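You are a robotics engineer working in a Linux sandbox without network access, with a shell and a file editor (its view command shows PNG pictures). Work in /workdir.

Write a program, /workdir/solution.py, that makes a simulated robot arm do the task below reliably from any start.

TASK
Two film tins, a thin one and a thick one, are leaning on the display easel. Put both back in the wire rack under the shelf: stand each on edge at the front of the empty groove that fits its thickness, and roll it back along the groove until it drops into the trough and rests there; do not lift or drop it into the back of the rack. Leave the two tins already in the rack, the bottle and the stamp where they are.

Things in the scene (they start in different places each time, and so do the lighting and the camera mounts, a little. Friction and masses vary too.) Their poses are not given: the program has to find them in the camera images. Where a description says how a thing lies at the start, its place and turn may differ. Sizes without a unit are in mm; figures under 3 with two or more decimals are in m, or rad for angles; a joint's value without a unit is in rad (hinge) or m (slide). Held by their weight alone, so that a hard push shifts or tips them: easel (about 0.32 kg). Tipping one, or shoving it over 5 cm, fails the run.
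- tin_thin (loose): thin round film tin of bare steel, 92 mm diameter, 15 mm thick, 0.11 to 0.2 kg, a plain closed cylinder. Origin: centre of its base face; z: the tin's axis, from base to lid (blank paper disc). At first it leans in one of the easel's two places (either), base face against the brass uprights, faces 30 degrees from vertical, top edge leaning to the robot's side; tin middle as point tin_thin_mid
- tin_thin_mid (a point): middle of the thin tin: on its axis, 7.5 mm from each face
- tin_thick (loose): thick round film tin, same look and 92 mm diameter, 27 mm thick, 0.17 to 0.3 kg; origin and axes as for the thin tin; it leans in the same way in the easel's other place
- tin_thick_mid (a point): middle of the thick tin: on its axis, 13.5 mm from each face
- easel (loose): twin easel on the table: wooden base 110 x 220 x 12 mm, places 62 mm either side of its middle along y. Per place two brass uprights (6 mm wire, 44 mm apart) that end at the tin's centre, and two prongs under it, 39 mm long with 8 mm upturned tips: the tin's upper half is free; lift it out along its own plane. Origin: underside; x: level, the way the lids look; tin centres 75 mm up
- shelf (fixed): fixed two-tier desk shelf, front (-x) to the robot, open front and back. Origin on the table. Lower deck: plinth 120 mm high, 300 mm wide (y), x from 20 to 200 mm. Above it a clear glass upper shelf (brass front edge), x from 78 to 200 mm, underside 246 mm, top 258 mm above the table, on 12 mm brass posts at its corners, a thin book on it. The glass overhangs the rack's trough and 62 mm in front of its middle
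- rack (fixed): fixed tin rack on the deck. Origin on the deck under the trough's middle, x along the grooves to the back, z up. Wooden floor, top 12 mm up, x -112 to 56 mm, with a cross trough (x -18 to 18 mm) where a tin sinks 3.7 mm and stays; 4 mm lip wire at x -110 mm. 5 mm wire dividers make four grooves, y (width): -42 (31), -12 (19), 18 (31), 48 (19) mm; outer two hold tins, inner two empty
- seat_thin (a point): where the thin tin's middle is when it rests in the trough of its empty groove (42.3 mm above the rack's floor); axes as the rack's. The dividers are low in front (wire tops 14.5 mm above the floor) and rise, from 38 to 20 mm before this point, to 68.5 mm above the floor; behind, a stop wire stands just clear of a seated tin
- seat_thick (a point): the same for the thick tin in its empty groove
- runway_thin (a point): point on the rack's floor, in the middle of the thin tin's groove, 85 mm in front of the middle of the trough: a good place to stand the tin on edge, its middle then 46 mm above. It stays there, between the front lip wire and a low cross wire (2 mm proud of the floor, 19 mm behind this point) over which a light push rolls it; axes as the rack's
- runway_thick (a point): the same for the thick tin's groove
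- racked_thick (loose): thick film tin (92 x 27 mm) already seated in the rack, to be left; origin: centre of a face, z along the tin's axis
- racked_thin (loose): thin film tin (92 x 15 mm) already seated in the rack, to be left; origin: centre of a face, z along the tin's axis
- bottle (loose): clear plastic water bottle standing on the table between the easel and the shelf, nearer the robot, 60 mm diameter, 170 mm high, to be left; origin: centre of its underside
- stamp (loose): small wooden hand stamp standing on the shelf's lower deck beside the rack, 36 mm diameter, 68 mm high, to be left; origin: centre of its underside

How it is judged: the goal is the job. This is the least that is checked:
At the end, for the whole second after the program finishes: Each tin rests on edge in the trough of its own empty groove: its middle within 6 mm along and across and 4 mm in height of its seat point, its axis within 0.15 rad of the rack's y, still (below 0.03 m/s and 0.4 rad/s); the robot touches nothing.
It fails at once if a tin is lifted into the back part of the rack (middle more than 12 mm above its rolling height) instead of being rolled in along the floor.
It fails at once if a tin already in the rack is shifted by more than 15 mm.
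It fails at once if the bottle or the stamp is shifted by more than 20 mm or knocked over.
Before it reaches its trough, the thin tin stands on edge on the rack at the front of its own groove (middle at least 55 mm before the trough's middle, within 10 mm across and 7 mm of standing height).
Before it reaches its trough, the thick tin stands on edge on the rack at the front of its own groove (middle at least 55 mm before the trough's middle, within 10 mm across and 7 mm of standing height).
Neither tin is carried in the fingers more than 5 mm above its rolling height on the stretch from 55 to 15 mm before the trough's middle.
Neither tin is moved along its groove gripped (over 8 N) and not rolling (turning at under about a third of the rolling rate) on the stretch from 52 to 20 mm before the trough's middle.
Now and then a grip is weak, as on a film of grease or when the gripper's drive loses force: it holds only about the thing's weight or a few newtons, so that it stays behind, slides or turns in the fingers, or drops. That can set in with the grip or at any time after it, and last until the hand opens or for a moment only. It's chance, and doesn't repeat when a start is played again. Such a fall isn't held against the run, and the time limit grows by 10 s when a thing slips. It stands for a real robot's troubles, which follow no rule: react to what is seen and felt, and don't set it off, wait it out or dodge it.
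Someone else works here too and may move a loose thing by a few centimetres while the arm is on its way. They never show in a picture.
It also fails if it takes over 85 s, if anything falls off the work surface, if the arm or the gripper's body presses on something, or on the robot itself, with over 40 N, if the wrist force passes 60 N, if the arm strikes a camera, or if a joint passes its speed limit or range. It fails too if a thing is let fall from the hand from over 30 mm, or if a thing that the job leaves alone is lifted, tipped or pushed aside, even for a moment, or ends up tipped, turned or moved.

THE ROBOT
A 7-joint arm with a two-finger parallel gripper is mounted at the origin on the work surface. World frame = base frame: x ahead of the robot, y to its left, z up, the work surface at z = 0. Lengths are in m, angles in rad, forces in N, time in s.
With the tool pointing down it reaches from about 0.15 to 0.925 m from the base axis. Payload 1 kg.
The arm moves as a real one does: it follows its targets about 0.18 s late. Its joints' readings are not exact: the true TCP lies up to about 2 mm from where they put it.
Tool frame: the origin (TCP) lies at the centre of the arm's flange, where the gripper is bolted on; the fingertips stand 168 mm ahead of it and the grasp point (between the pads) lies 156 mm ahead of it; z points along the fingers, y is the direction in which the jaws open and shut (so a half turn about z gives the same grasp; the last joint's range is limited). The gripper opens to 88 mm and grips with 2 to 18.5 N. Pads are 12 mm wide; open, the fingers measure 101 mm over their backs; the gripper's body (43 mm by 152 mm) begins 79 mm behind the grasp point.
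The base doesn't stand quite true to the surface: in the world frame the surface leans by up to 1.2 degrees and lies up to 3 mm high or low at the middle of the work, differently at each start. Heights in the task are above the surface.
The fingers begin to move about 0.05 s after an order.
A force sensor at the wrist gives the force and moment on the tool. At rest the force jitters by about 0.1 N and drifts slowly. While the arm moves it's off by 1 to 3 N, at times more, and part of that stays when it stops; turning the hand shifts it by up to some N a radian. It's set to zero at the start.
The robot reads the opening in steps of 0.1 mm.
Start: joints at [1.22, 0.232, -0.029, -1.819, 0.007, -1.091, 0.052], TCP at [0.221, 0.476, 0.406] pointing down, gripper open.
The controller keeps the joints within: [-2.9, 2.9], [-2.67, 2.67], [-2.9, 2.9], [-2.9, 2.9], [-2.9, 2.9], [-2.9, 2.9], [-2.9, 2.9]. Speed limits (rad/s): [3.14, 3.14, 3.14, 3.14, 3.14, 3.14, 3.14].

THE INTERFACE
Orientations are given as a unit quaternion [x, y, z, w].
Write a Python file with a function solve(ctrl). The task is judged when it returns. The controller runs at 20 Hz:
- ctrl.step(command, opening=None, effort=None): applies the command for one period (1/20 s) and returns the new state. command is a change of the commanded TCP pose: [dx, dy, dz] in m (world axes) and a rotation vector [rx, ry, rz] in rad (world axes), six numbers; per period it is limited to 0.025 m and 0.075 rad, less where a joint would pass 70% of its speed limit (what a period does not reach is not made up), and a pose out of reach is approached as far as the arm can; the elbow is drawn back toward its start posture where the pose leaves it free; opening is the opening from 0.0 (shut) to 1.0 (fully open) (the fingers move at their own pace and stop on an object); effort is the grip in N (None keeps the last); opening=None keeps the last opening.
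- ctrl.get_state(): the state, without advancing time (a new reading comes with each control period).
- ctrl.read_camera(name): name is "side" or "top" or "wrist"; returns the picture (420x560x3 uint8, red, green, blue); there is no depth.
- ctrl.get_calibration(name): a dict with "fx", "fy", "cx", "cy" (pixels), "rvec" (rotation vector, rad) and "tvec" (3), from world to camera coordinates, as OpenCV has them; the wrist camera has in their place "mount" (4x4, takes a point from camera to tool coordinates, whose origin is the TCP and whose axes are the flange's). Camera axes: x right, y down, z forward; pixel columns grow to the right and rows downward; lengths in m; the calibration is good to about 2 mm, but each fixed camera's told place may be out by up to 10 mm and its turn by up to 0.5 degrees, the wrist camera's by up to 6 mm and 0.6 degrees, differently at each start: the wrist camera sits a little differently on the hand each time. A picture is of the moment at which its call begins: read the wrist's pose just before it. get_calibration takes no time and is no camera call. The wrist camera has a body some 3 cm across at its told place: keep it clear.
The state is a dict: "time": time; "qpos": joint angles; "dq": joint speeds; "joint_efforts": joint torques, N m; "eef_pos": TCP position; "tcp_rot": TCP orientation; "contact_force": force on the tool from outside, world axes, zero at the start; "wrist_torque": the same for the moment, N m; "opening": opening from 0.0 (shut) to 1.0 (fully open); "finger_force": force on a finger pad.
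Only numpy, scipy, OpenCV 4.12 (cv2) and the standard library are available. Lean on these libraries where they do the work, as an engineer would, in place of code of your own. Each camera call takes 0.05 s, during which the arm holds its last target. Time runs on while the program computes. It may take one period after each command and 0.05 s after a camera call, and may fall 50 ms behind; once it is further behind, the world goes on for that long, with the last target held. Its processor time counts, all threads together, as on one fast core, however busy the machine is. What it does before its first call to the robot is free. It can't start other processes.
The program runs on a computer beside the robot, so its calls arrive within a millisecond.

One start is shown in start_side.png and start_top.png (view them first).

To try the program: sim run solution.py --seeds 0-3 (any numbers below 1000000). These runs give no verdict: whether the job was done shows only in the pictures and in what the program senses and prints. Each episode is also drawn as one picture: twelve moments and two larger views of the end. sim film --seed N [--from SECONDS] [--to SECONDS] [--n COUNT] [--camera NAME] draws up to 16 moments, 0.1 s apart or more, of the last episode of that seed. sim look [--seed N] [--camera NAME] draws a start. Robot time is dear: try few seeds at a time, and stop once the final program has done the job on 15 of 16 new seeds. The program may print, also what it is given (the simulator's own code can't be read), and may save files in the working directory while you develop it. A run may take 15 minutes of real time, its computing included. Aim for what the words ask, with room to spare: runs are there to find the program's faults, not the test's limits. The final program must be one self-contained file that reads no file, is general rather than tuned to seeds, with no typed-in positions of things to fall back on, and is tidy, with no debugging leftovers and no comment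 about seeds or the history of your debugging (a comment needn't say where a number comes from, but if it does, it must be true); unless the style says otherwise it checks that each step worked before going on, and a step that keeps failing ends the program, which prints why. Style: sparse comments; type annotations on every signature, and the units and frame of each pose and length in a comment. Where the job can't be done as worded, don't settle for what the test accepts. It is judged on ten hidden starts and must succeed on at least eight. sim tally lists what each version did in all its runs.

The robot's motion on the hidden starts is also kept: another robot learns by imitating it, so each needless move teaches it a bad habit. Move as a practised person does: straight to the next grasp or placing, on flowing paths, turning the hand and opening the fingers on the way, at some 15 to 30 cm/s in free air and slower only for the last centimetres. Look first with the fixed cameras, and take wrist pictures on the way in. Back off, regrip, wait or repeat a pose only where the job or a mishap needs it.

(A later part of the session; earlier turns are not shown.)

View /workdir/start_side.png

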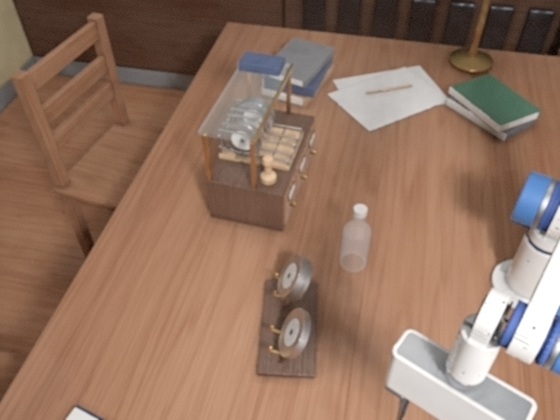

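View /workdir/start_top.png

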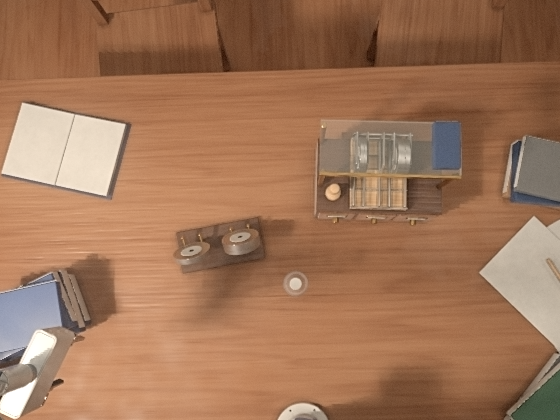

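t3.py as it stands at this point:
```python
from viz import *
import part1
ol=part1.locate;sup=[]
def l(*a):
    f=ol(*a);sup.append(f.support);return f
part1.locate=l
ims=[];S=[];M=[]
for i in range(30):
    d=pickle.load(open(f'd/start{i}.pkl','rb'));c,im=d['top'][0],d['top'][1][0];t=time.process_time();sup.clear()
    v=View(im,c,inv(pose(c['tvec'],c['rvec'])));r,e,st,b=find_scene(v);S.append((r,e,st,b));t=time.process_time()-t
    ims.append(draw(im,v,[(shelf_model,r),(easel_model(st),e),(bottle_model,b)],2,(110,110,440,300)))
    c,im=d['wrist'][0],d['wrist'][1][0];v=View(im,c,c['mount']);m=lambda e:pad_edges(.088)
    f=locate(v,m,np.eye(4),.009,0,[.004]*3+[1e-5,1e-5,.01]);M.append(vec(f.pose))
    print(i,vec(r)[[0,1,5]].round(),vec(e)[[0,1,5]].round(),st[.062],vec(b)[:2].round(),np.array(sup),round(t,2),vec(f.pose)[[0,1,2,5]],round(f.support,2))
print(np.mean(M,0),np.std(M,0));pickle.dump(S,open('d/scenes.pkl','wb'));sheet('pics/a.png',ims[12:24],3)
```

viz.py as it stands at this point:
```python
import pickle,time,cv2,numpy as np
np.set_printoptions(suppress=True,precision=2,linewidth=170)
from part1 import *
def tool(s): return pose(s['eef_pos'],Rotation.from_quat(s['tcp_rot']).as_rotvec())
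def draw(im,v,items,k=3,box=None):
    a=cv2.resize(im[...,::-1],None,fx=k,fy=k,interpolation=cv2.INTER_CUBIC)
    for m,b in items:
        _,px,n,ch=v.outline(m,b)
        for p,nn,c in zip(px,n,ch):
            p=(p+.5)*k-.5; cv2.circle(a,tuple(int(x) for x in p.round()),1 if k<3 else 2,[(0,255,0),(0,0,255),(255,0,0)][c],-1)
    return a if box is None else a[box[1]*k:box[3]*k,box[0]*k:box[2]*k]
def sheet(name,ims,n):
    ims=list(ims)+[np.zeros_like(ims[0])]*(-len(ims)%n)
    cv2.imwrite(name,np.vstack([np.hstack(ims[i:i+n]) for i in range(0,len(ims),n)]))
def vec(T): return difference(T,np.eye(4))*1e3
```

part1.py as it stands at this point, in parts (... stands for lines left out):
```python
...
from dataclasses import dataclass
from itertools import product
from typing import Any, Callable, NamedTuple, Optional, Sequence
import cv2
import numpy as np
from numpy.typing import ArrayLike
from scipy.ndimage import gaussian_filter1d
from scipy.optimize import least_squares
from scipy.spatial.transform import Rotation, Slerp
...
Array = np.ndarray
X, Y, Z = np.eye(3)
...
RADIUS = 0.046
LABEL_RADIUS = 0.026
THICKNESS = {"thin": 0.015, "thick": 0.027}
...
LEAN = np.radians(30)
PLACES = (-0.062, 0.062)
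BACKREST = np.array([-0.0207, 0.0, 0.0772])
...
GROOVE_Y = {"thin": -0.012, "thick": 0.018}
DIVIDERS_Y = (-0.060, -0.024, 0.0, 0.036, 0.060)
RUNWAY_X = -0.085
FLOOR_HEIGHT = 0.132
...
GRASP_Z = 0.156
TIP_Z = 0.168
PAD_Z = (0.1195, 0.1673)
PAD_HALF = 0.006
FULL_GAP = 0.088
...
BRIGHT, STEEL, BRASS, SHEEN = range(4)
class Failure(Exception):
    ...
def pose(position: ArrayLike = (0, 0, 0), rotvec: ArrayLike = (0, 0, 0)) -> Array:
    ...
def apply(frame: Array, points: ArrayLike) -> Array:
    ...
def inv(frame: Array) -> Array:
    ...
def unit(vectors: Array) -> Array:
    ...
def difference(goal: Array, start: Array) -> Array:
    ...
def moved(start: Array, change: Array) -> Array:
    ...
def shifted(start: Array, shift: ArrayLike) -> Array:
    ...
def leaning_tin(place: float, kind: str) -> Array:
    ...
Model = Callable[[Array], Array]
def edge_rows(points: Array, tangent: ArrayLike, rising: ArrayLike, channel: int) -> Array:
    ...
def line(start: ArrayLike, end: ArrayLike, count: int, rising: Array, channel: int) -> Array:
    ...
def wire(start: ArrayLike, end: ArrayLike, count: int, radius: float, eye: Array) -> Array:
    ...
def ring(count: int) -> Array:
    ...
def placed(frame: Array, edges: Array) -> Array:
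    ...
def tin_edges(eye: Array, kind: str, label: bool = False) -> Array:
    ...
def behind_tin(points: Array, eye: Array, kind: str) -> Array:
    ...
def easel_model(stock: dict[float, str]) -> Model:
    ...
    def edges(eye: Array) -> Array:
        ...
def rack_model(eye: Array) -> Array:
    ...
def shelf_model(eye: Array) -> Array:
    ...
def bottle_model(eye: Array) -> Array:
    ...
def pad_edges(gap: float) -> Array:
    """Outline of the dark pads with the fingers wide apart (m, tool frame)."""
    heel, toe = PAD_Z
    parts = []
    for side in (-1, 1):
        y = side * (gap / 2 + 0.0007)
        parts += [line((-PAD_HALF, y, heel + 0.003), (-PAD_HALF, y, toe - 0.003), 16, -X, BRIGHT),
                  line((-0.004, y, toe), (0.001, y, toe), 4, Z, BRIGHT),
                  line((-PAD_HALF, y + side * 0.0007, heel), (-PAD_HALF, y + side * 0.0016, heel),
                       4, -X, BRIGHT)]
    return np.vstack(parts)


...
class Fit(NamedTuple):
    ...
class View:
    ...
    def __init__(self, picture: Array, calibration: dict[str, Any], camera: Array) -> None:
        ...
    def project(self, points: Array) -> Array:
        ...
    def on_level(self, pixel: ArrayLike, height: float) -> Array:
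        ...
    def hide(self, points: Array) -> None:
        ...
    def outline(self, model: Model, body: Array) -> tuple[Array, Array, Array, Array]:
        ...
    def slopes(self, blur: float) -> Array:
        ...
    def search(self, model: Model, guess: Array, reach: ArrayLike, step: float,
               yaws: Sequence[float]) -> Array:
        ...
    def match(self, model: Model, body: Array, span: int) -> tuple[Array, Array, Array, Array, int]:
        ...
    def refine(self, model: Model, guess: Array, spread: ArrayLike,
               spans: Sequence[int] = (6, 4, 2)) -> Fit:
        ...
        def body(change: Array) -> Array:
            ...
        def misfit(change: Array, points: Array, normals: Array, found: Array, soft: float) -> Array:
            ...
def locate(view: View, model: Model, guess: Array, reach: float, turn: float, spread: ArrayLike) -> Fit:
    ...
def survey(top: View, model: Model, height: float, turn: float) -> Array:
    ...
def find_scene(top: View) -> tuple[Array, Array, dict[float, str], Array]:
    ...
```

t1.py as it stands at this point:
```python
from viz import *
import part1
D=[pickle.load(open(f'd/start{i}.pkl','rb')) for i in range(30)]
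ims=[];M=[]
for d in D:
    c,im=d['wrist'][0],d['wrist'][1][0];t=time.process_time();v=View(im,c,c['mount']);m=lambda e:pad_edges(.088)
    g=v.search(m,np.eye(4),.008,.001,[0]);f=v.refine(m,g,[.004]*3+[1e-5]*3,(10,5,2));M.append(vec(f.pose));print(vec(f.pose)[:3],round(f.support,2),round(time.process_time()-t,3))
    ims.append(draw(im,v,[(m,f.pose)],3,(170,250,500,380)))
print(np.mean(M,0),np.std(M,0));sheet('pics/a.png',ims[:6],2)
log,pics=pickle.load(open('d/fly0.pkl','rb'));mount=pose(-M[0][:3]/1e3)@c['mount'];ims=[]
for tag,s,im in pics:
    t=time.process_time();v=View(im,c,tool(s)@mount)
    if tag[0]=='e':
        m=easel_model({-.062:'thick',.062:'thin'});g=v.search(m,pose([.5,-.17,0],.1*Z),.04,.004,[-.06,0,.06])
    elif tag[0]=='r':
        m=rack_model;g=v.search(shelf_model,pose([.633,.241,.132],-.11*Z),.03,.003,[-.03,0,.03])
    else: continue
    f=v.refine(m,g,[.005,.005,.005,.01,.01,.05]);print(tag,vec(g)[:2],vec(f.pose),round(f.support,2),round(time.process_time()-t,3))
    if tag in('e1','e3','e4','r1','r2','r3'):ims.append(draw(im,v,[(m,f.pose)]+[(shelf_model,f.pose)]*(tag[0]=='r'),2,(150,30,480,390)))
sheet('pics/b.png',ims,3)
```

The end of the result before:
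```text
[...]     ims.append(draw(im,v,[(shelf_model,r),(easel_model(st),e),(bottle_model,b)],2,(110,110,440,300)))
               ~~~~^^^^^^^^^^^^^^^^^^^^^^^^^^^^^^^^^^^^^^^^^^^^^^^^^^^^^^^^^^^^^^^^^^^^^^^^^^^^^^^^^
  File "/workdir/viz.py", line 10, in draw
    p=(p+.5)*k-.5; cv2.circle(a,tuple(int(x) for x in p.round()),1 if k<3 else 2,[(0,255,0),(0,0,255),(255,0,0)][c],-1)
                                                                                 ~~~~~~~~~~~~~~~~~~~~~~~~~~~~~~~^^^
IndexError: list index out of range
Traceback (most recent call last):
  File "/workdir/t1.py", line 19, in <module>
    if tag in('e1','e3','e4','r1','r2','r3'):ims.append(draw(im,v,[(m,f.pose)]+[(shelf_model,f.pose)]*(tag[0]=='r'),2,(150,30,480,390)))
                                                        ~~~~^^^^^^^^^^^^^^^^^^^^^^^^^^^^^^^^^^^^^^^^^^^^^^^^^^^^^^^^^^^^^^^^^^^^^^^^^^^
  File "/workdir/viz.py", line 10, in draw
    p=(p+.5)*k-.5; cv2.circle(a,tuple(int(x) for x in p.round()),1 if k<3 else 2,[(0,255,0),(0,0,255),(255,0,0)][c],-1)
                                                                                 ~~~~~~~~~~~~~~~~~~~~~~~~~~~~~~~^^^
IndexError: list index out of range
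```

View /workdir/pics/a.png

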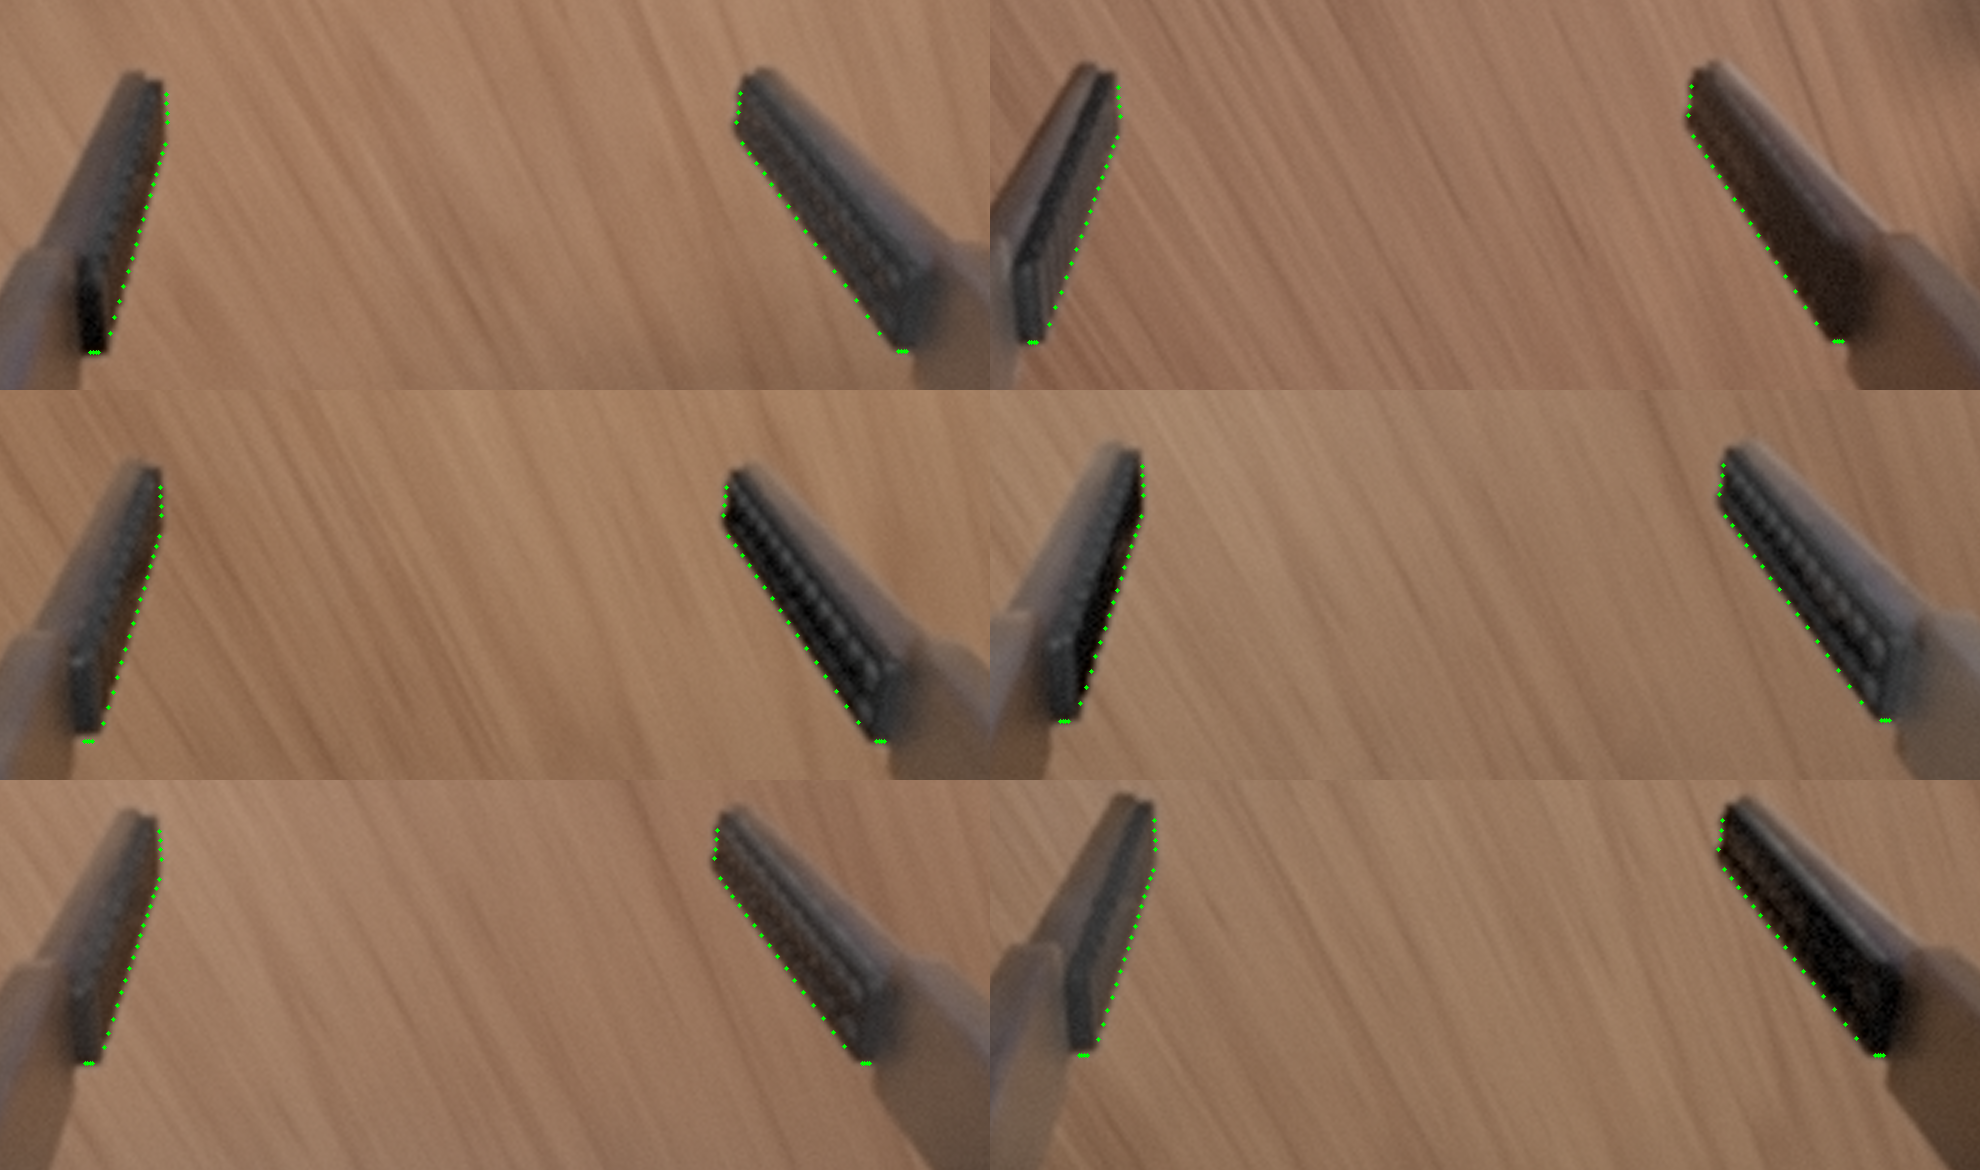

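```bash
cd /workdir; sed -i 's/(255,0,0)\]\[c\]/(255,0,0),(0,255,255)][c]/' viz.py; sed -i 's/gap \/ 2 + 0.0007/gap \/ 2 + 0.0009/' part1.py; export OMP_NUM_THREADS=1; python3 t1.py | tail -13; python3 t3.py
```

View /workdir/pics/a.png

```text
e0 [ 504. -182.] [ 505.7  -185.36   -4.09  -11.23   10.21  115.87] 0.84 0.019
e1 [ 508. -182.] [ 506.59 -184.05   -2.75   -0.98   13.51  116.72] 0.77 0.018
e2 [ 508. -182.] [ 508.99 -184.43   -3.7    -7.52    4.68  110.15] 0.72 0.016
e3 [ 508. -186.] [ 508.9  -184.06   -3.05   -1.25    5.25  111.99] 0.7 0.018
e4 [ 508. -182.] [ 507.5  -180.49   -1.61    2.66   -4.03  121.34] 0.78 0.018
e5 [ 508. -182.] [ 507.   -179.49   -1.05   15.38    4.23  117.85] 0.82 0.016
r0m [627. 241.] [ 625.24  240.44  140.66    6.19    2.35 -110.37] 0.87 0.014
r0 [630. 241.] [ 626.8   240.61  139.08    1.04    2.52 -108.53] 0.75 0.013
r1 [633. 238.] [ 626.99  239.39  139.8    -2.8     1.68 -109.88] 0.93 0.014
r2 [633. 241.] [ 628.76  238.31  138.7    -1.48    5.93 -114.84] 0.59 0.016
r3 [624. 241.] [ 621.97  240.24  139.62    0.16    2.11 -111.06] 0.53 0.014
r4 [639. 241.] [ 626.48  240.4   140.89    4.69   -4.62 -107.93] 0.79 0.013
r5 [627. 241.] [ 626.34  239.05  140.62   -0.89    1.97 -112.15] 0.79 0.014
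0 [ 634.  243. -114.] [ 514. -180.  102.] thin [382. -11.] [0.76 1.   0.69 0.98] 0.26 [-2.83  3.13 -1.17 -6.29] 1.0
1 [ 654. -182.  101.] [ 549.  261. -116.] thick [430.  -8.] [0.72 0.98 0.84 0.56] 0.24 [-1.93 -2.78 -0.55 -2.35] 1.0
2 [650. 174. -98.] [ 540. -169. -197.] thick [404. -24.] [0.76 1.   0.83 0.49] 0.23 [-4.14  2.22  0.99 10.99] 1.0
3 [ 595. -193.    9.] [ 508.  213. -114.] thin [388.   7.] [0.83 1.   0.54 0.75] 0.24 [ 0.79  1.4  -2.05 -1.27] 1.0
4 [ 635.  171. -101.] [ 542. -260. -248.] thick [437.  22.] [0.8  1.   0.79 0.55] 0.23 [ 1.59  1.42  5.1  -3.12] 1.0
5 [ 636. -224.  -73.] [ 556.  174. -395.] thin [375. -54.] [0.86 0.98 0.42 0.52] 0.22 [4.56 2.84 2.94 6.07] 1.0
6 [678. 140. -10.] [ 487. -170.   12.] thick [434.  18.] [0.63 1.   0.73 0.52] 0.24 [ 0.36  3.2  -3.89 -1.96] 1.0
7 [ 633. -182.  -65.] [563. 238. 238.] thin [385.   6.] [0.84 1.   0.58 0.88] 0.24 [ 0.39 -0.33 -1.03 -0.15] 1.0
8 [610. 241.  80.] [ 560. -168.  -46.] thin [378. -28.] [0.78 1.   0.58 0.91] 0.23 [-1.08 -0.73 -1.03 12.06] 1.0
9 [ 704. -148.   67.] [559. 247. 210.] thick [402.  -2.] [0.82 1.   0.9  0.66] 0.23 [ 0.26  3.79 -1.26  2.44] 1.0
10 [653. 187. -84.] [ 545. -247.  121.] thick [397.  -1.] [0.74 0.98 0.84 0.57] 0.24 [-3.16 -2.54  3.34 -3.58] 1.0
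11 [ 620.  179. -103.] [ 464. -201. -157.] thick [381.  37.] [0.86 0.98 0.94 0.57] 0.23 [-4.21  3.17  1.98 10.04] 1.0
12 [ 665. -213.  -74.] [ 478.  200. -231.] thin [401.  -7.] [0.7  1.   0.55 0.83] 0.23 [ 2.3   0.85 -3.2   0.11] 1.0
13 [ 570. -187.  -62.] [ 536.  261. -251.] thin [448.  38.] [0.72 1.   0.54 0.73] 0.24 [ 0.22  4.47 -2.52  7.43] 1.0
14 [ 652. -211.   91.] [489. 180. 159.] thin [388.  -4.] [0.74 1.   0.59 0.87] 0.25 [-2.46  2.73 -0.43 -1.16] 1.0
15 [ 655.  207. -107.] [ 506. -182. -103.] thick [409. -11.] [0.72 1.   0.94 0.63] 0.24 [ 1.29 -4.21 -3.12 -0.07] 1.0
16 [ 617. -310.  -47.] [458. 232. 321.] thin [429. -22.] [0.72 0.98 0.54 0.81] 0.24 [-2.8   0.34 -2.9   6.97] 1.0
17 [580. 173. -20.] [ 490. -255.   74.] thin [364.  25.] [0.7  1.   0.49 0.65] 0.24 [ 3.96  0.41 -3.59 13.14] 1.0
18 [ 676. -199. -106.] [451. 193.   9.] thick [398. -39.] [0.72 0.9  0.88 0.58] 0.24 [-3.16  2.26 -3.77  6.38] 1.0
19 [ 628. -254. -105.] [553. 245.  12.] thick [390. -25.] [0.74 0.96 0.72 0.46] 0.24 [-1.3  -1.77  0.26  8.57] 1.0
20 [ 614. -224.   17.] [463. 250. 309.] thin [370.  43.] [0.53 1.   0.52 0.88] 0.24 [ 0.62  1.55 -1.77 -1.92] 1.0
21 [666. 200. -96.] [ 492. -137. -125.] thin [391.  24.] [0.75 0.94 0.58 0.9 ] 0.24 [ 2.41  1.57 -1.36  6.06] 1.0
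22 [ 651. -127.   41.] [447. 254. 376.] thick [407.  -6.] [0.68 1.   0.74 0.45] 0.24 [-1.68  2.12  2.22 -0.91] 1.0
23 [625. 156. -83.] [ 474. -150. -108.] thick [402.  18.] [0.72 0.96 0.82 0.5 ] 0.25 [-0.96  1.98 -4.52 10.83] 1.0
24 [ 590. -147.   -8.] [ 458.  253. -155.] thin [395. -12.] [0.74 0.98 0.56 0.9 ] 0.23 [ 4.93 -3.35  2.59 -3.65] 1.0
25 [591. 233. -17.] [ 494. -194.  259.] thin [383. -20.] [0.78 0.98 0.62 0.85] 0.24 [-2.24 -2.51 -0.13 -6.86] 1.0
26 [596. 185.  55.] [ 469. -263. -269.] thick [412.  -7.] [0.78 1.   0.91 0.49] 0.24 [-4.43  0.06 -1.08  4.7 ] 1.0
27 [ 694. -172.  -45.] [ 517.  214. -175.] thin [392. -13.] [0.83 1.   0.45 0.66] 0.25 [0.78 4.99 2.25 7.33] 1.0
28 [604. 273. -82.] [ 541. -190.  359.] thin [412. -43.] [0.68 1.   0.61 0.89] 0.25 [ 2.86 -1.32  2.65  5.78] 1.0
29 [649. 222. -32.] [ 512. -270.   -7.] thick [404. -20.] [0.83 1.   0.91 0.61] 0.27 [-2.87  1.83 -2.32 -6.47] 1.0
[-0.4   0.89 -0.58 -0.    0.    2.64] [2.59 2.36 2.47 0.   0.   5.88]
```

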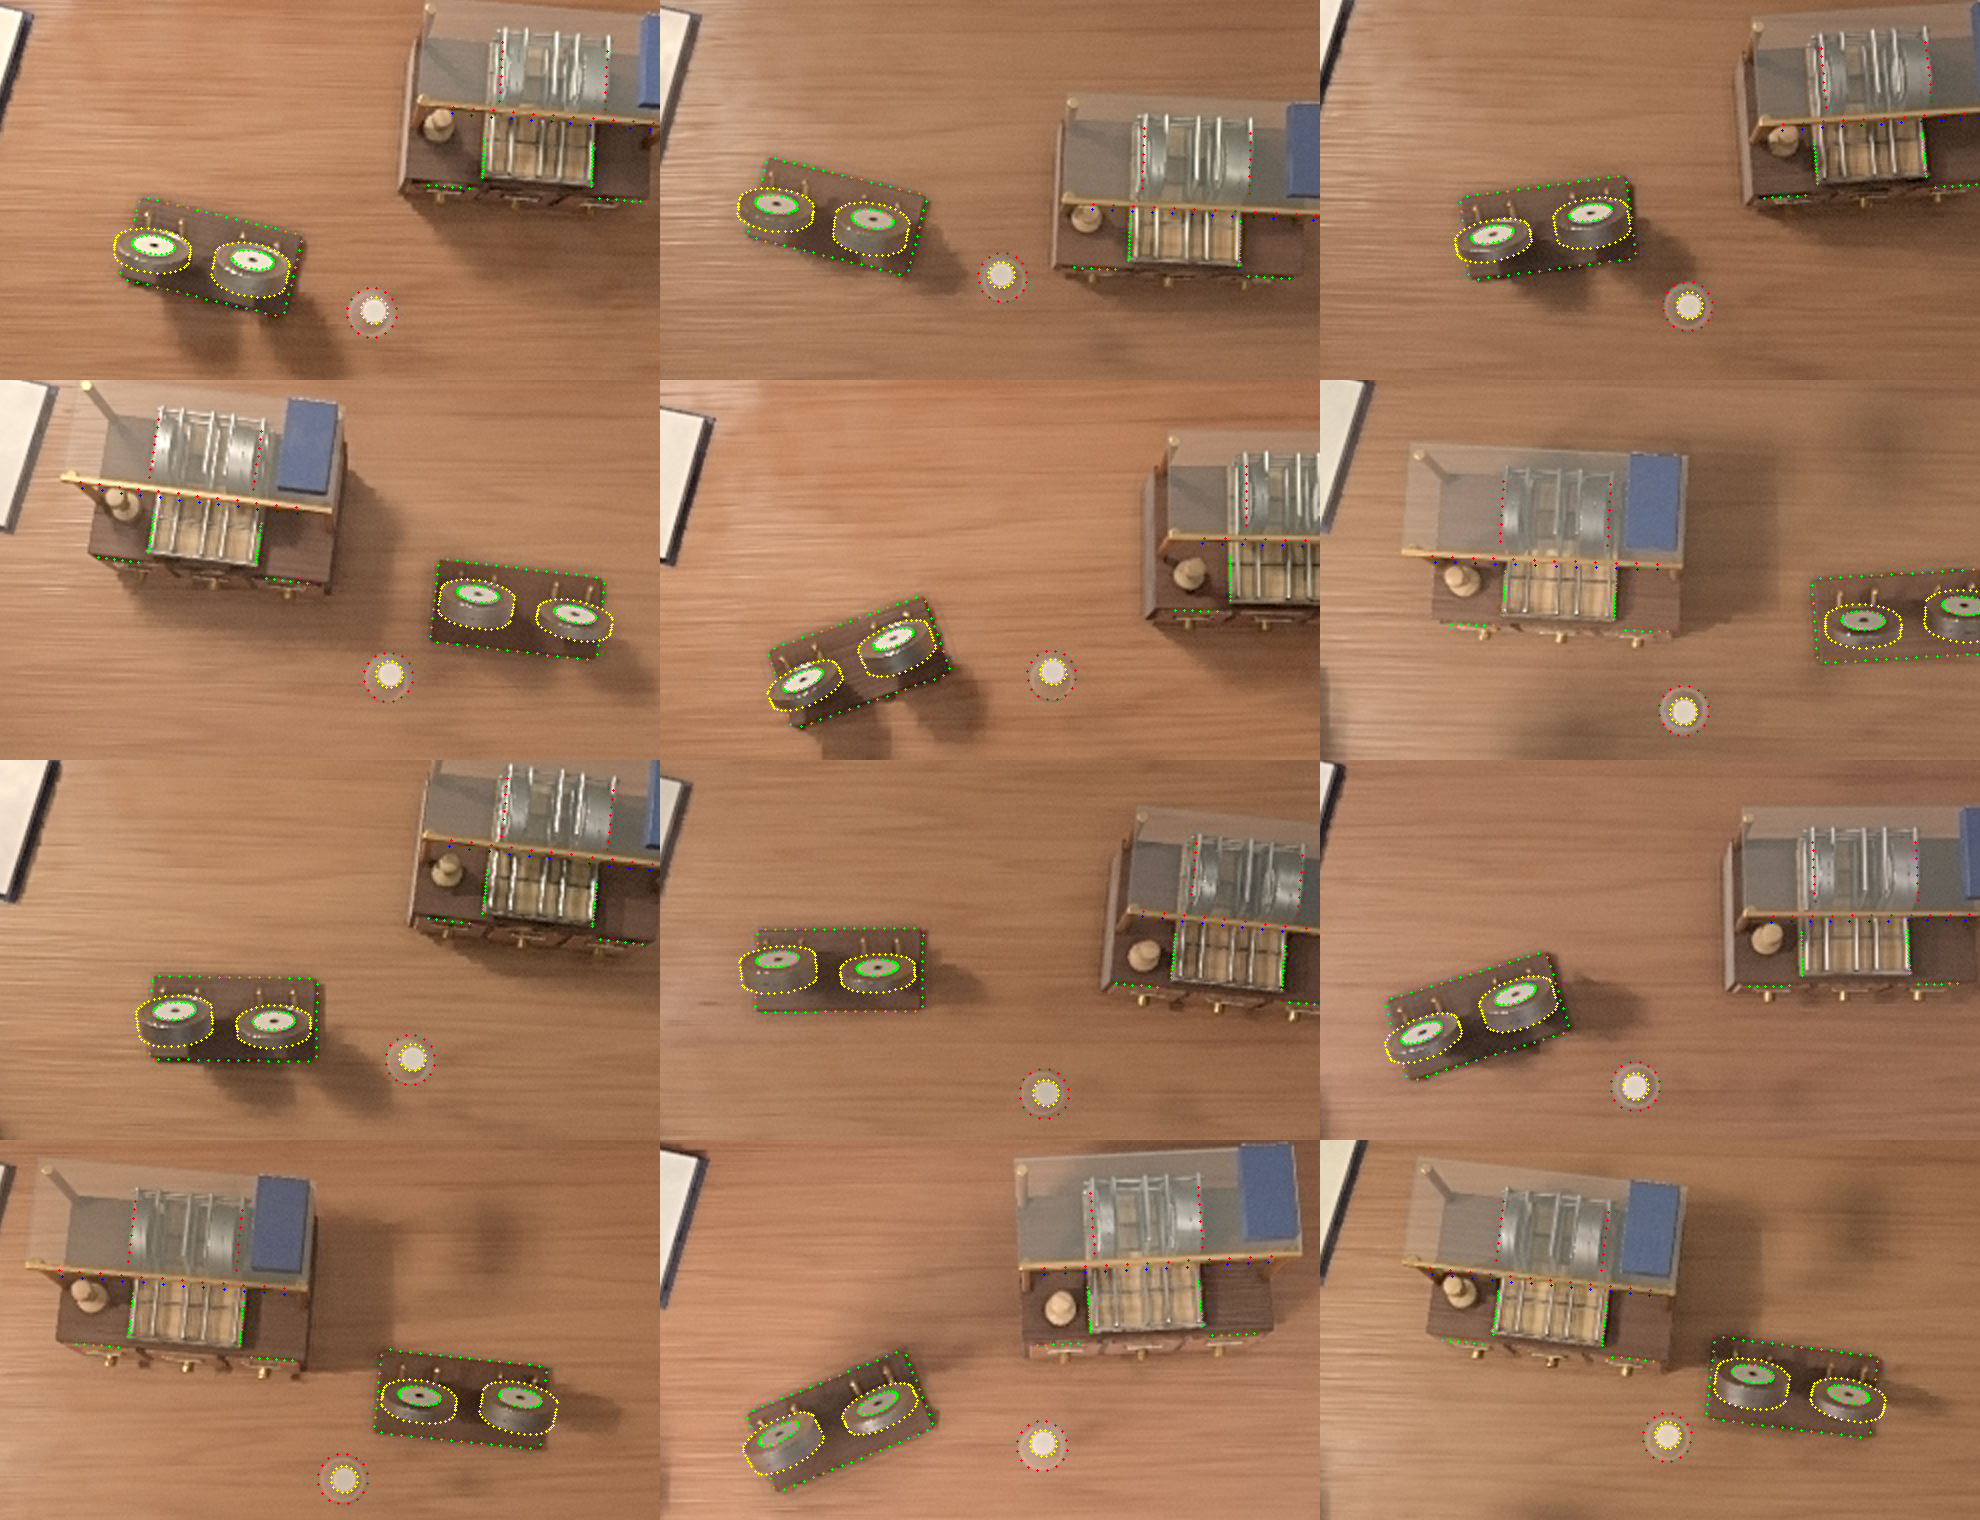

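```bash
cd /workdir; cat > t4.py <<'E'
from viz import *
M=[]
for i in range(30):
  d=pickle.load(open(f'd/start{i}.pkl','rb'));c=d['wrist'][0]
  for im in d['wrist'][1]:
    v=View(im,c,c['mount']);m=lambda e:pad_edges(.088)
    f=locate(v,m,np.eye(4),.009,0,[.006]*3+[.015,.015,.015]);M.append(vec(inv(f.pose)))
    if i<6:print(i,M[-1],f.support)
print(np.mean(M,0),np.std(M,0),np.min(M,0),np.max(M,0))
E
OMP_NUM_THREADS=1 python3 t4.py
cat > part2.py <<'E'


# ---------------------------------------------------------------- arm

PERIOD = 0.05
CRUISE = 0.26  # m/s
TURN_RATE = 1.0  # rad/s
GRIP = 18.5  # N
RESPONSE = np.array([0.0, 0.10, 0.25, 0.27, 0.20, 0.11, 0.04, 0.02, 0.01])  # to past targets
SMOOTHING = np.array([1, 2, 3, 3, 2, 1]) / 12

# Joint axes, and each joint's offset (m, its own frame) to the next
JOINT_AXES = np.array([Z, Y, Z, -Y, Z, -Y, Z])
LINKS = np.array([(0, 0.0644, 0.22976), (0, 0, 0.5207), (0, -0.0603, 0), (0, 0, 0.4585),
                  (0, -0.0351, 0), (0, 0, 0.1193), (0, 0, 0)])
HAND = pose(GRASP_Z * Z)  # hand frame to tool frame

Goal = Callable[[], Array]  # a hand pose that follows what has been seen so far


def kinematics(joints: Array) -> tuple[Array, Array]:
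    """Hand pose and its Jacobian (world axes) for joint angles (rad)."""
    frame, origins, axes = np.eye(4), [], []
    for axis, link, angle in zip(JOINT_AXES, LINKS, joints):
        origins.append(frame[:3, 3])
        axes.append(frame[:3, :3] @ axis)
        frame = frame @ pose(rotvec=angle * axis)
        frame[:3, 3] = apply(frame, link)
    hand = frame @ pose(GRASP_Z * Z, np.pi * Z)
    return hand, np.hstack([np.cross(axes, hand[:3, 3] - origins), axes]).T


def blend(poses: Sequence[Array], weights: Array) -> Array:
    out = np.tensordot(weights, poses, 1)
    left, _, right = np.linalg.svd(out[:3, :3])
    out[:3, :3] = left @ right
    return out


def corners(*ranges: Sequence[float]) -> Array:
    return np.array(list(product(*ranges)))


class Arm:
    """Streams smoothed hand poses, so that consecutive moves flow into each other."""

    def __init__(self, ctrl: Any) -> None:
        self.ctrl = ctrl
        self.posture = self.state["qpos"]
        self.lens = ctrl.get_calibration("wrist")
        self.mount = self.lens["mount"]  # camera frame to tool frame
        self.leads = [self.hand] * len(SMOOTHING)  # unsmoothed hand poses, newest first
        self.sent = [self.tool] * len(RESPONSE)  # tool poses, newest first
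        self.drift = np.zeros(6)  # how far the arm stays off its targets (m, rad, world axes)
        self.touching = False
        self.ordered_gap = FULL_GAP

    @property
    def state(self) -> dict[str, Any]:
        return self.ctrl.get_state()

    @property
    def tool(self) -> Array:
        state = self.state
        return pose(state["eef_pos"], Rotation.from_quat(state["tcp_rot"]).as_rotvec())

    @property
    def hand(self) -> Array:
        return self.tool @ HAND

    @property
    def gap(self) -> float:
        return self.state["opening"] * FULL_GAP

    @property
    def force(self) -> Array:
        return self.state["contact_force"]

    def fixed_view(self, name: str) -> View:
        lens = self.ctrl.get_calibration(name)
        return View(self.picture(name), lens, inv(pose(lens["tvec"], lens["rvec"])))

    def wrist_view(self) -> View:
        tool, half = self.tool, self.gap / 2
        view = View(self.picture("wrist"), self.lens, tool @ self.mount)
        for side in (-1, 1):
            finger = np.vstack([corners((-0.006, 0.006), (half, half + 0.006), [TIP_Z]),
                                corners((-0.012, 0.012), (half, half + 0.011), [0.085])])
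            view.hide(apply(tool, finger * [1, side, 1]))
        view.hide(apply(tool, corners((-0.01, 0.011), (-0.08, 0.08), [0.093])))
        return view

    def picture(self, name: str) -> Array:
        self.sent = self.sent[:1] + self.sent[:-1]
        return self.ctrl.read_camera(name)

    def calibrate(self) -> None:
        """Correct the wrist camera's mount by where it sees the open fingers' pads."""
        pads = pad_edges(self.gap)
        view = View(self.picture("wrist"), self.lens, self.mount)
        fit = locate(view, lambda eye: pads, np.eye(4), 0.009, 0, [0.006] * 3 + [0.015, 0.005, 0.015])
        if fit.support < 0.7:
            raise Failure("the wrist camera does not show the finger pads")
        self.mount = inv(fit.pose) @ self.mount

    def send(self) -> None:
        target = moved(blend(self.leads, SMOOTHING) @ inv(HAND), -self.drift)
        change = difference(target, self.sent[0])
        change /= max(1.0, np.linalg.norm(change[:3]) / 0.0249, np.linalg.norm(change[3:]) / 0.0749)
        self.ctrl.step(change, self.ordered_gap / FULL_GAP, GRIP)
        self.sent = [moved(self.sent[0], change)] + self.sent[:-1]
        if not self.touching:
            self.drift += 0.1 * (difference(self.tool, blend(self.sent, RESPONSE)) - self.drift)

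    def lead_towards(self, goal: Array, speed: float) -> bool:
        change = difference(goal, self.leads[0])
        ease = max(1.0, np.abs(self.state["dq"]).max() / 1.5) ** 2
        periods = ease * max(np.linalg.norm(change[:3]) / speed,
                             np.linalg.norm(change[3:]) / TURN_RATE) / PERIOD
        self.leads = [moved(self.leads[0], change / max(1, round(periods)))] + self.leads[:-1]
        return periods < 1.5

    def go(self, goal: Goal, speed: float = CRUISE, look: Optional[Callable[[], Any]] = None,
           until: Optional[Callable[[], bool]] = None) -> bool:
        """Head for a goal at speed (m/s), taking a look now and then; True if until cut it short."""
        arrived, count = False, 0
        while not arrived:
            looking = look is not None and count % 5 == 0
            # A picture holds the arm for a period, so that period's travel is ordered ahead.
            for _ in range(1 + looking):
                arrived = self.lead_towards(goal(), speed)
            self.send()
            if looking:
                look()
            if until is not None and until():
                return True
            count += 1
        return False

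    def wait(self, seconds: float, until: Optional[Callable[[], bool]] = None) -> bool:
        for _ in range(round(seconds / PERIOD)):
            if self.go(lambda: self.leads[0], until=until):
                return True
        return False

    def arrive(self, within: float) -> bool:
        """Let the hand come within this distance (m) of its last goal."""
        return self.wait(1.0, lambda: np.linalg.norm(self.hand[:3, 3] - self.leads[0][:3, 3]) < within)

    def halt(self) -> None:
        self.leads = [self.hand] * len(SMOOTHING)

    def strain(self, route: Sequence[Array]) -> float:
        """Cost of a route of hand poses in joint travel, joint range and wrist singularity."""
        joints, cost = self.state["qpos"], 0.0
        for goal in route:
            for left in range(6, 0, -1):
                hand, jacobian = kinematics(joints)
                inverse = np.linalg.pinv(jacobian)
                pull = 0.15 * (self.posture - joints) * [0, 1, 1, 1, 1, 1, 0]
                change = inverse @ (difference(goal, hand) / left - jacobian @ pull) + pull
                joints = joints + change
                cost += (0.3 * np.abs(change).max() + 2 * max(0, np.abs(joints[4:]).max() - 2.4)
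                         + 2 * max(0, 0.35 - abs(joints[5])))
        return cost


# ---------------------------------------------------------------- job

PITCH = 0.5  # of the fingers from the vertical towards the back of the rack (rad)
BITE = 0.008  # from the grasp point on to the tin's middle (m, along the fingers)
CARRY_HEIGHT = 0.255  # of the grasp point, where a held tin clears the bottle (m, world)
PUSH_HEIGHT = 0.030  # of the pushing fingertip: below the middle, so that the tin rolls (m, rack frame)
ATTEMPTS = 4

# Rotations from the hand frame to the rack frame, and from a held tin's frame to the hand frame
AT_RACK = pose(rotvec=-PITCH * Y) @ pose(rotvec=np.pi * X)
IN_HAND = pose(rotvec=-np.pi / 2 * X)

# Points on the gripper's body, the wrist camera and a held tin (m, hand frame)
HULL = np.vstack([corners((-0.022, 0.022), np.linspace(-0.076, 0.076, 5), (-0.079, -0.14)),
                  corners((0.06, 0.095), (-0.035, 0.005), (-0.12, -0.15)),
                  corners((-RADIUS, RADIUS), (-0.015, 0.015), (0.0, 0.03))])


class Slipped(Exception):
    """The tin is no longer where the step needs it."""


class Job:
    """What is known of the scene, and the steps of the task."""

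    def __init__(self, ctrl: Any) -> None:
        self.arm = Arm(ctrl)
        self.rack, self.easel, self.stock, self.bottle = find_scene(self.arm.fixed_view("top"))
        self.arm.calibrate()
        self.easel_seen = False
        self.rack_seen = False
        self.held = BITE * Z  # middle of the held tin (m, hand frame)

    def in_sight(self, point: Array) -> bool:
        """Whether a world point (m) is near and well inside the wrist picture."""
        x, y, z = apply(inv(self.arm.tool @ self.arm.mount), point)
        return z < 0.45 and abs(x) < 0.55 * z and abs(y) < 0.45 * z

    def look_at_easel(self, place: float) -> None:
        useful = self.in_sight(apply(self.easel, BACKREST + place * Y))
        view = self.arm.wrist_view()
        if not useful:
            return
        model = easel_model(self.stock)
        spread = (0.005, 0.005, 0.003, 0.003, 0.003, 0.03)
        fit = view.refine(model, self.easel, spread)
        if fit.support < 0.6 or not self.easel_seen:
            fit = max(fit, locate(view, model, self.easel, 0.06, 0.24, spread), key=lambda f: f.support)
        self.easel_seen = fit.support > 0.5
        if self.easel_seen:
            self.easel = fit.pose

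    def look_at_rack(self, kind: str) -> None:
        """Measure the tin in the hand and, once it is in sight, the rack."""
        useful = self.in_sight(apply(self.rack, RUNWAY_X * X))
        hand = self.arm.hand
        view = self.arm.wrist_view()
        tin = view.refine(lambda eye: tin_edges(eye, kind), hand @ shifted(IN_HAND, self.held),
                          (0.005, 0.005, 0.0005, 0.002, 0.002, 1e-4), (12, 5, 2))
        for side in (-1, 1):
            view.hide(apply(tin.pose, np.vstack([RADIUS * ring(16) + s * THICKNESS[kind] / 2 * Z for s in (-1, 1)])))
        if not useful:
            return
        guess = self.rack
        if not self.rack_seen:
            guess = view.search(shelf_model, guess, 0.03, 0.003, (-0.03, 0, 0.03))
            guess = view.search(rack_model, guess, 0.008, 0.001, (-0.02, 0, 0.02))
        view.hide(apply(guess, corners((-0.062, -0.058), (-0.15, 0.15), (0.114, 0.126))))
        fit = view.refine(rack_model, guess, (0.003, 0.003, 0.003, 0.003, 0.002, 0.015))
        if fit.support > 0.6:
            self.rack, self.rack_seen = fit.pose, True

    def clearance(self, hands: Sequence[Array]) -> float:
        """Least distance (m) from the hand, in any of these poses, to the bottle or the shelf."""
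        points = np.vstack([apply(hand, HULL) for hand in hands])
        near = apply(inv(self.bottle), points)
        bottle = np.maximum(np.hypot(near[:, 0], near[:, 1]) - 0.03, near[:, 2] - 0.17)
        shelf = np.abs(apply(inv(self.rack), points) + 0.03 * X) - [0.09, 0.16, 0.145]
        return min(bottle.min(), shelf.max(axis=1).min())

    def choose_grasp(self, tin: Array) -> Array:
        """Hand pose in the frame of a leaning tin: the camera's side and a sideways slant."""
        def cost(option: tuple[int, float]) -> float:
            hand = tin @ grasp(*option)
            route = [hand @ pose(-back * Z) for back in (0.16, 0.12, 0.08, 0.04, 0)]
            return (self.arm.strain(route[::4]) + 1.5 * abs(option[1])
                    + 100 * max(0, 0.055 - self.clearance(route)))

        def grasp(side: int, slant: float) -> Array:
            return (pose(rotvec=slant * Z) @ pose(rotvec=np.pi / 2 * Y)
                    @ pose(-BITE * Z, side * np.pi / 2 * Z))

        return grasp(*min(product((-1, 1), (0, -0.15, 0.15, -0.3, 0.3)), key=cost))

    def at_rack(self, point: ArrayLike, part: ArrayLike) -> Array:
        """Hand pose that brings part (m, hand frame) to point (m, rack frame)."""
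        return self.rack @ shifted(AT_RACK, point) @ pose(-np.asarray(part))

    def cross(self, goal: Array, height: float, until: Optional[Callable[[], bool]] = None) -> None:
        """First stretch of the way to a hand pose: at this height (m), in front of the shelf."""
        start = self.arm.leads[0]
        via = moved(start, 0.7 * difference(goal, start))
        via[2, 3] = height
        via[:3, 3] -= max(0, apply(inv(self.rack), via[:3, 3])[0] + 0.15) * self.rack[:3, 0]
        self.arm.go(lambda: via, until=until)

    def pick(self, place: float) -> None:
        """Take the tin out of the easel's place at y = place (m)."""
        arm, kind = self.arm, self.stock[place]
        tin = leaning_tin(place, kind)
        grasp = tin @ self.choose_grasp(self.easel @ tin)  # easel frame

        def before(distance: float) -> Goal:
            return lambda: self.easel @ grasp @ pose(-distance * Z)

        def look() -> None:
            self.look_at_easel(place)

        self.easel_seen = False
        arm.ordered_gap = THICKNESS[kind] + 0.03
        self.cross(before(0.15)(), CARRY_HEIGHT - 0.02)
        arm.go(before(0.15), look=look)
        arm.go(before(0.06), 0.17, look)
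        arm.go(before(0.035), 0.10, look)
        if not self.easel_seen:
            raise Failure("easel lost")
        arm.go(before(0), 0.10)
        arm.arrive(0.004)
        arm.touching, arm.ordered_gap = True, 0.0
        arm.wait(0.8, lambda: arm.state["finger_force"] > 0.8 * GRIP and arm.gap < THICKNESS[kind] + 0.001)
        self.held = BITE * Z
        self.check_hold(kind)
        del self.stock[place]
        out = -(self.easel @ tin)[:3, 0]
        arm.go(lambda: shifted(before(0)(), 0.025 * out), 0.12)
        arm.touching = False
        rise = (CARRY_HEIGHT - before(0)()[2, 3]) / -before(0)()[2, 2]
        arm.go(before(rise - 0.015), until=lambda: self.check_hold(kind))

    def check_hold(self, kind: str) -> bool:
        if abs(self.arm.gap - THICKNESS[kind]) > 0.005:
            raise Slipped(f"the {kind} tin is not in the fingers")
        return False

    def stand(self, kind: str) -> None:
        """Carry the held tin round the glass shelf's edge and stand it on its runway."""
        arm = self.arm

        def over_runway(ahead: float, above: float) -> Goal:
            return lambda: self.at_rack((RUNWAY_X - ahead, GROOVE_Y[kind], RADIUS + above), self.held)

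        def look() -> None:
            self.look_at_rack(kind)

        def holding() -> bool:
            return self.check_hold(kind)

        self.cross(over_runway(0.06, 0.07)(), CARRY_HEIGHT + 0.01, holding)
        arm.go(over_runway(0.06, 0.07), CRUISE, look, holding)
        arm.go(over_runway(0.022, 0.030), 0.12, look, holding)
        arm.go(over_runway(0.008, 0.018), 0.05, look, holding)
        look()
        if not self.rack_seen:
            raise Failure("rack lost")
        arm.go(over_runway(0.001, 0.008), 0.05)
        free = arm.force
        arm.touching = True

        def landed() -> bool:
            return (arm.force - free)[2] > 2.0

        if not (arm.go(over_runway(0, 0.003), 0.04, until=landed) or arm.go(over_runway(0, -0.009), 0.014, until=landed)):
            print("no landing")
        arm.halt()
        print("landed", apply(inv(self.rack) @ arm.hand, self.held).round(4))
        arm.ordered_gap = THICKNESS[kind] + 0.02
        arm.wait(0.6, lambda: arm.gap > THICKNESS[kind] + 0.008)
        arm.touching = False

    def roll(self, kind: str) -> None:
        """Draw the fingers off the standing tin, shut them and push its rim until it drops."""
        arm = self.arm

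        def tip_at(x: float, z: float = PUSH_HEIGHT) -> Goal:
            return lambda: self.at_rack((x, GROOVE_Y[kind], z), (PAD_HALF, 0, TIP_Z - GRASP_Z))

        arm.go(tip_at(RUNWAY_X - RADIUS - 0.016), 0.16)
        arm.arrive(0.008)
        arm.ordered_gap = 0.0
        arm.wrist_view()
        arm.wait(0.6, lambda: arm.gap < 0.02)
        arm.touching = True
        arm.go(tip_at(-RADIUS - 0.006), 0.07)
        arm.arrive(0.003)
        arm.touching = False
        arm.go(tip_at(-0.15, 0.09), look=arm.wrist_view)


def solve(ctrl: Any) -> None:
    try:
        job = Job(ctrl)
        for place in sorted(job.stock, reverse=True):
            kind = job.stock[place]
            job.pick(place)
            job.stand(kind)
            job.roll(kind)
        job.arm.arrive(0.003)
        job.arm.wrist_view()
    except (Failure, Slipped) as failure:
        print(f"Stopped: {failure}")
E
cat > dbg.py <<'E'

import pickle as _pk, time as _t
_solve=solve
np.set_printoptions(suppress=True,precision=4,linewidth=170)
class _C:
    def __init__(s,c): s.c=c;s.log=[];s.pics=[];s.ev=[];s.fits=[]
    def get_state(s): return s.c.get_state()
    def get_calibration(s,n): return s.c.get_calibration(n)
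    def step(s,a,o=None,e=None):
        o,e=_fault(s,o,e)
        r=s.c.step(a,o,e);s.log.append((a,o,r));return r
    def read_camera(s,n):
        st=s.c.get_state();im=s.c.read_camera(n);s.pics.append((n,st,im));return im
def _fault(s,o,e): return o,e
def solve(ctrl):
    c=_C(ctrl);J=[]
    def wrap(n):
        f=getattr(Job,n)
        def g(self,*a,**k):
            J[:]=[self];c.ev.append((round(ctrl.get_state()['time'],2),n,[x for x in a if isinstance(x,(str,float))],self.rack.copy(),self.easel.copy()));return f(self,*a,**k)
        setattr(Job,n,g)
    for n in('pick','stand','roll','recover','retrieve','lean','find_tin'):
        if hasattr(Job,n):wrap(n)
    rf=View.refine
    def refine(self,m,g,*a):
        f=rf(self,m,g,*a);c.fits.append((len(c.pics)-1,getattr(m,'__qualname__','tin'),f.pose,f.support,m(apply(inv(f.pose),self.camera[:3,3])),self.camera));return f
    View.refine=refine
    try:_solve(c)
    finally:
        View.refine=rf
        print([e[:3] for e in c.ev])
        f='/workdir/d/r%d.pkl'%int(abs(ctrl.get_calibration('top')['tvec'][0])*1e7);print(f)
        _pk.dump(dict(log=c.log,pics=c.pics,ev=c.ev,fits=c.fits,cal={n:ctrl.get_calibration(n) for n in('top','side','wrist')},mount=J[0].arm.mount,rack=J[0].rack),open(f,'wb'))
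E
cat > run.sh <<'E'
#!/bin/bash
cd /workdir; cat part1.py part2.py > solution.py; cat solution.py dbg.py $2 > trial.py
sim run trial.py --seeds $1 > o.txt
awk '/^seed [0-9]+:/{s=$2; sub(":","",s)} /\/workdir\/d\/r[0-9]+.pkl/{system("mv "$1" d/run"s".pkl"); next} {print}' o.txt
E
chmod +x run.sh; ./run.sh 0-1
```

```text
0 [ 2.74 -4.56  1.38 -8.49 -0.45 -1.16] 1.0
0 [ 2.84 -4.52  1.31 -8.21 -1.1  -2.36] 1.0
1 [ 1.91  2.66  0.55 -0.86  0.23  1.67] 1.0
1 [ 2.04  2.51  0.51 -1.8  -0.49  1.33] 1.0
2 [ 4.53 -1.54 -1.07  4.32 -2.7  -7.47] 1.0
2 [ 4.19 -1.67 -1.02  3.64 -0.31 -8.26] 1.0
3 [-0.91 -2.15  2.13 -4.47  0.43 -2.69] 1.0
3 [-0.97 -2.18  2.13 -4.62  0.84 -2.92] 1.0
4 [-1.89 -2.03 -4.98 -3.64  1.67  0.48] 1.0
4 [-1.68 -2.04 -5.05 -3.64  0.42  0.39] 1.0
5 [-4.35 -2.54 -3.02  1.68 -1.46 -4.8 ] 1.0
5 [-4.43 -2.55 -3.06  1.51 -0.65 -4.66] 1.0
[ 0.5  -1.09  0.33 -0.68 -0.9  -3.03] [2.72 2.26 2.56 3.98 2.28 3.41] [ -4.68  -4.56  -5.05  -8.49  -5.39 -12.39] [4.77 3.67 4.51 6.27 4.38 1.85]
seed 0: ran (26.44 s, 0.34 s of it while the program computed)
  peaks (forces smoothed over 0.04 s; joint_speed as a share of its limit): {'wrist_N': 3.51, 'joint_speed': 0.43}
  printed:
    no landing
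    landed [-0.0837 -0.0107  0.0414]
    no landing
    landed [-0.0839  0.0194  0.0411]
    [(0.44, 'pick', [0.062]), (5.59, 'stand', ['thin']), (9.49, 'roll', ['thin']), (12.64, 'pick', [-0.062]), (17.14, 'stand', ['thick']), (21.49, 'roll', ['thick'])]
seed 1: ran (15.17 s, 0.33 s of it while the program computed)
  peaks (forces smoothed over 0.04 s; joint_speed as a share of its limit): {'wrist_N': 2.68, 'joint_speed': 0.38}
  printed:
    landed [-0.0837  0.0176  0.0442]
    Stopped: easel lost
    [(0.42, 'pick', [0.062]), (4.12, 'stand', ['thick']), (8.18, 'roll', ['thick']), (11.38, 'pick', [-0.062])]
seed 0 drawn, picture: /workdir/pics/film_33_0.png
seed 1 drawn, picture: /workdir/pics/film_33_1.png
2 run
```

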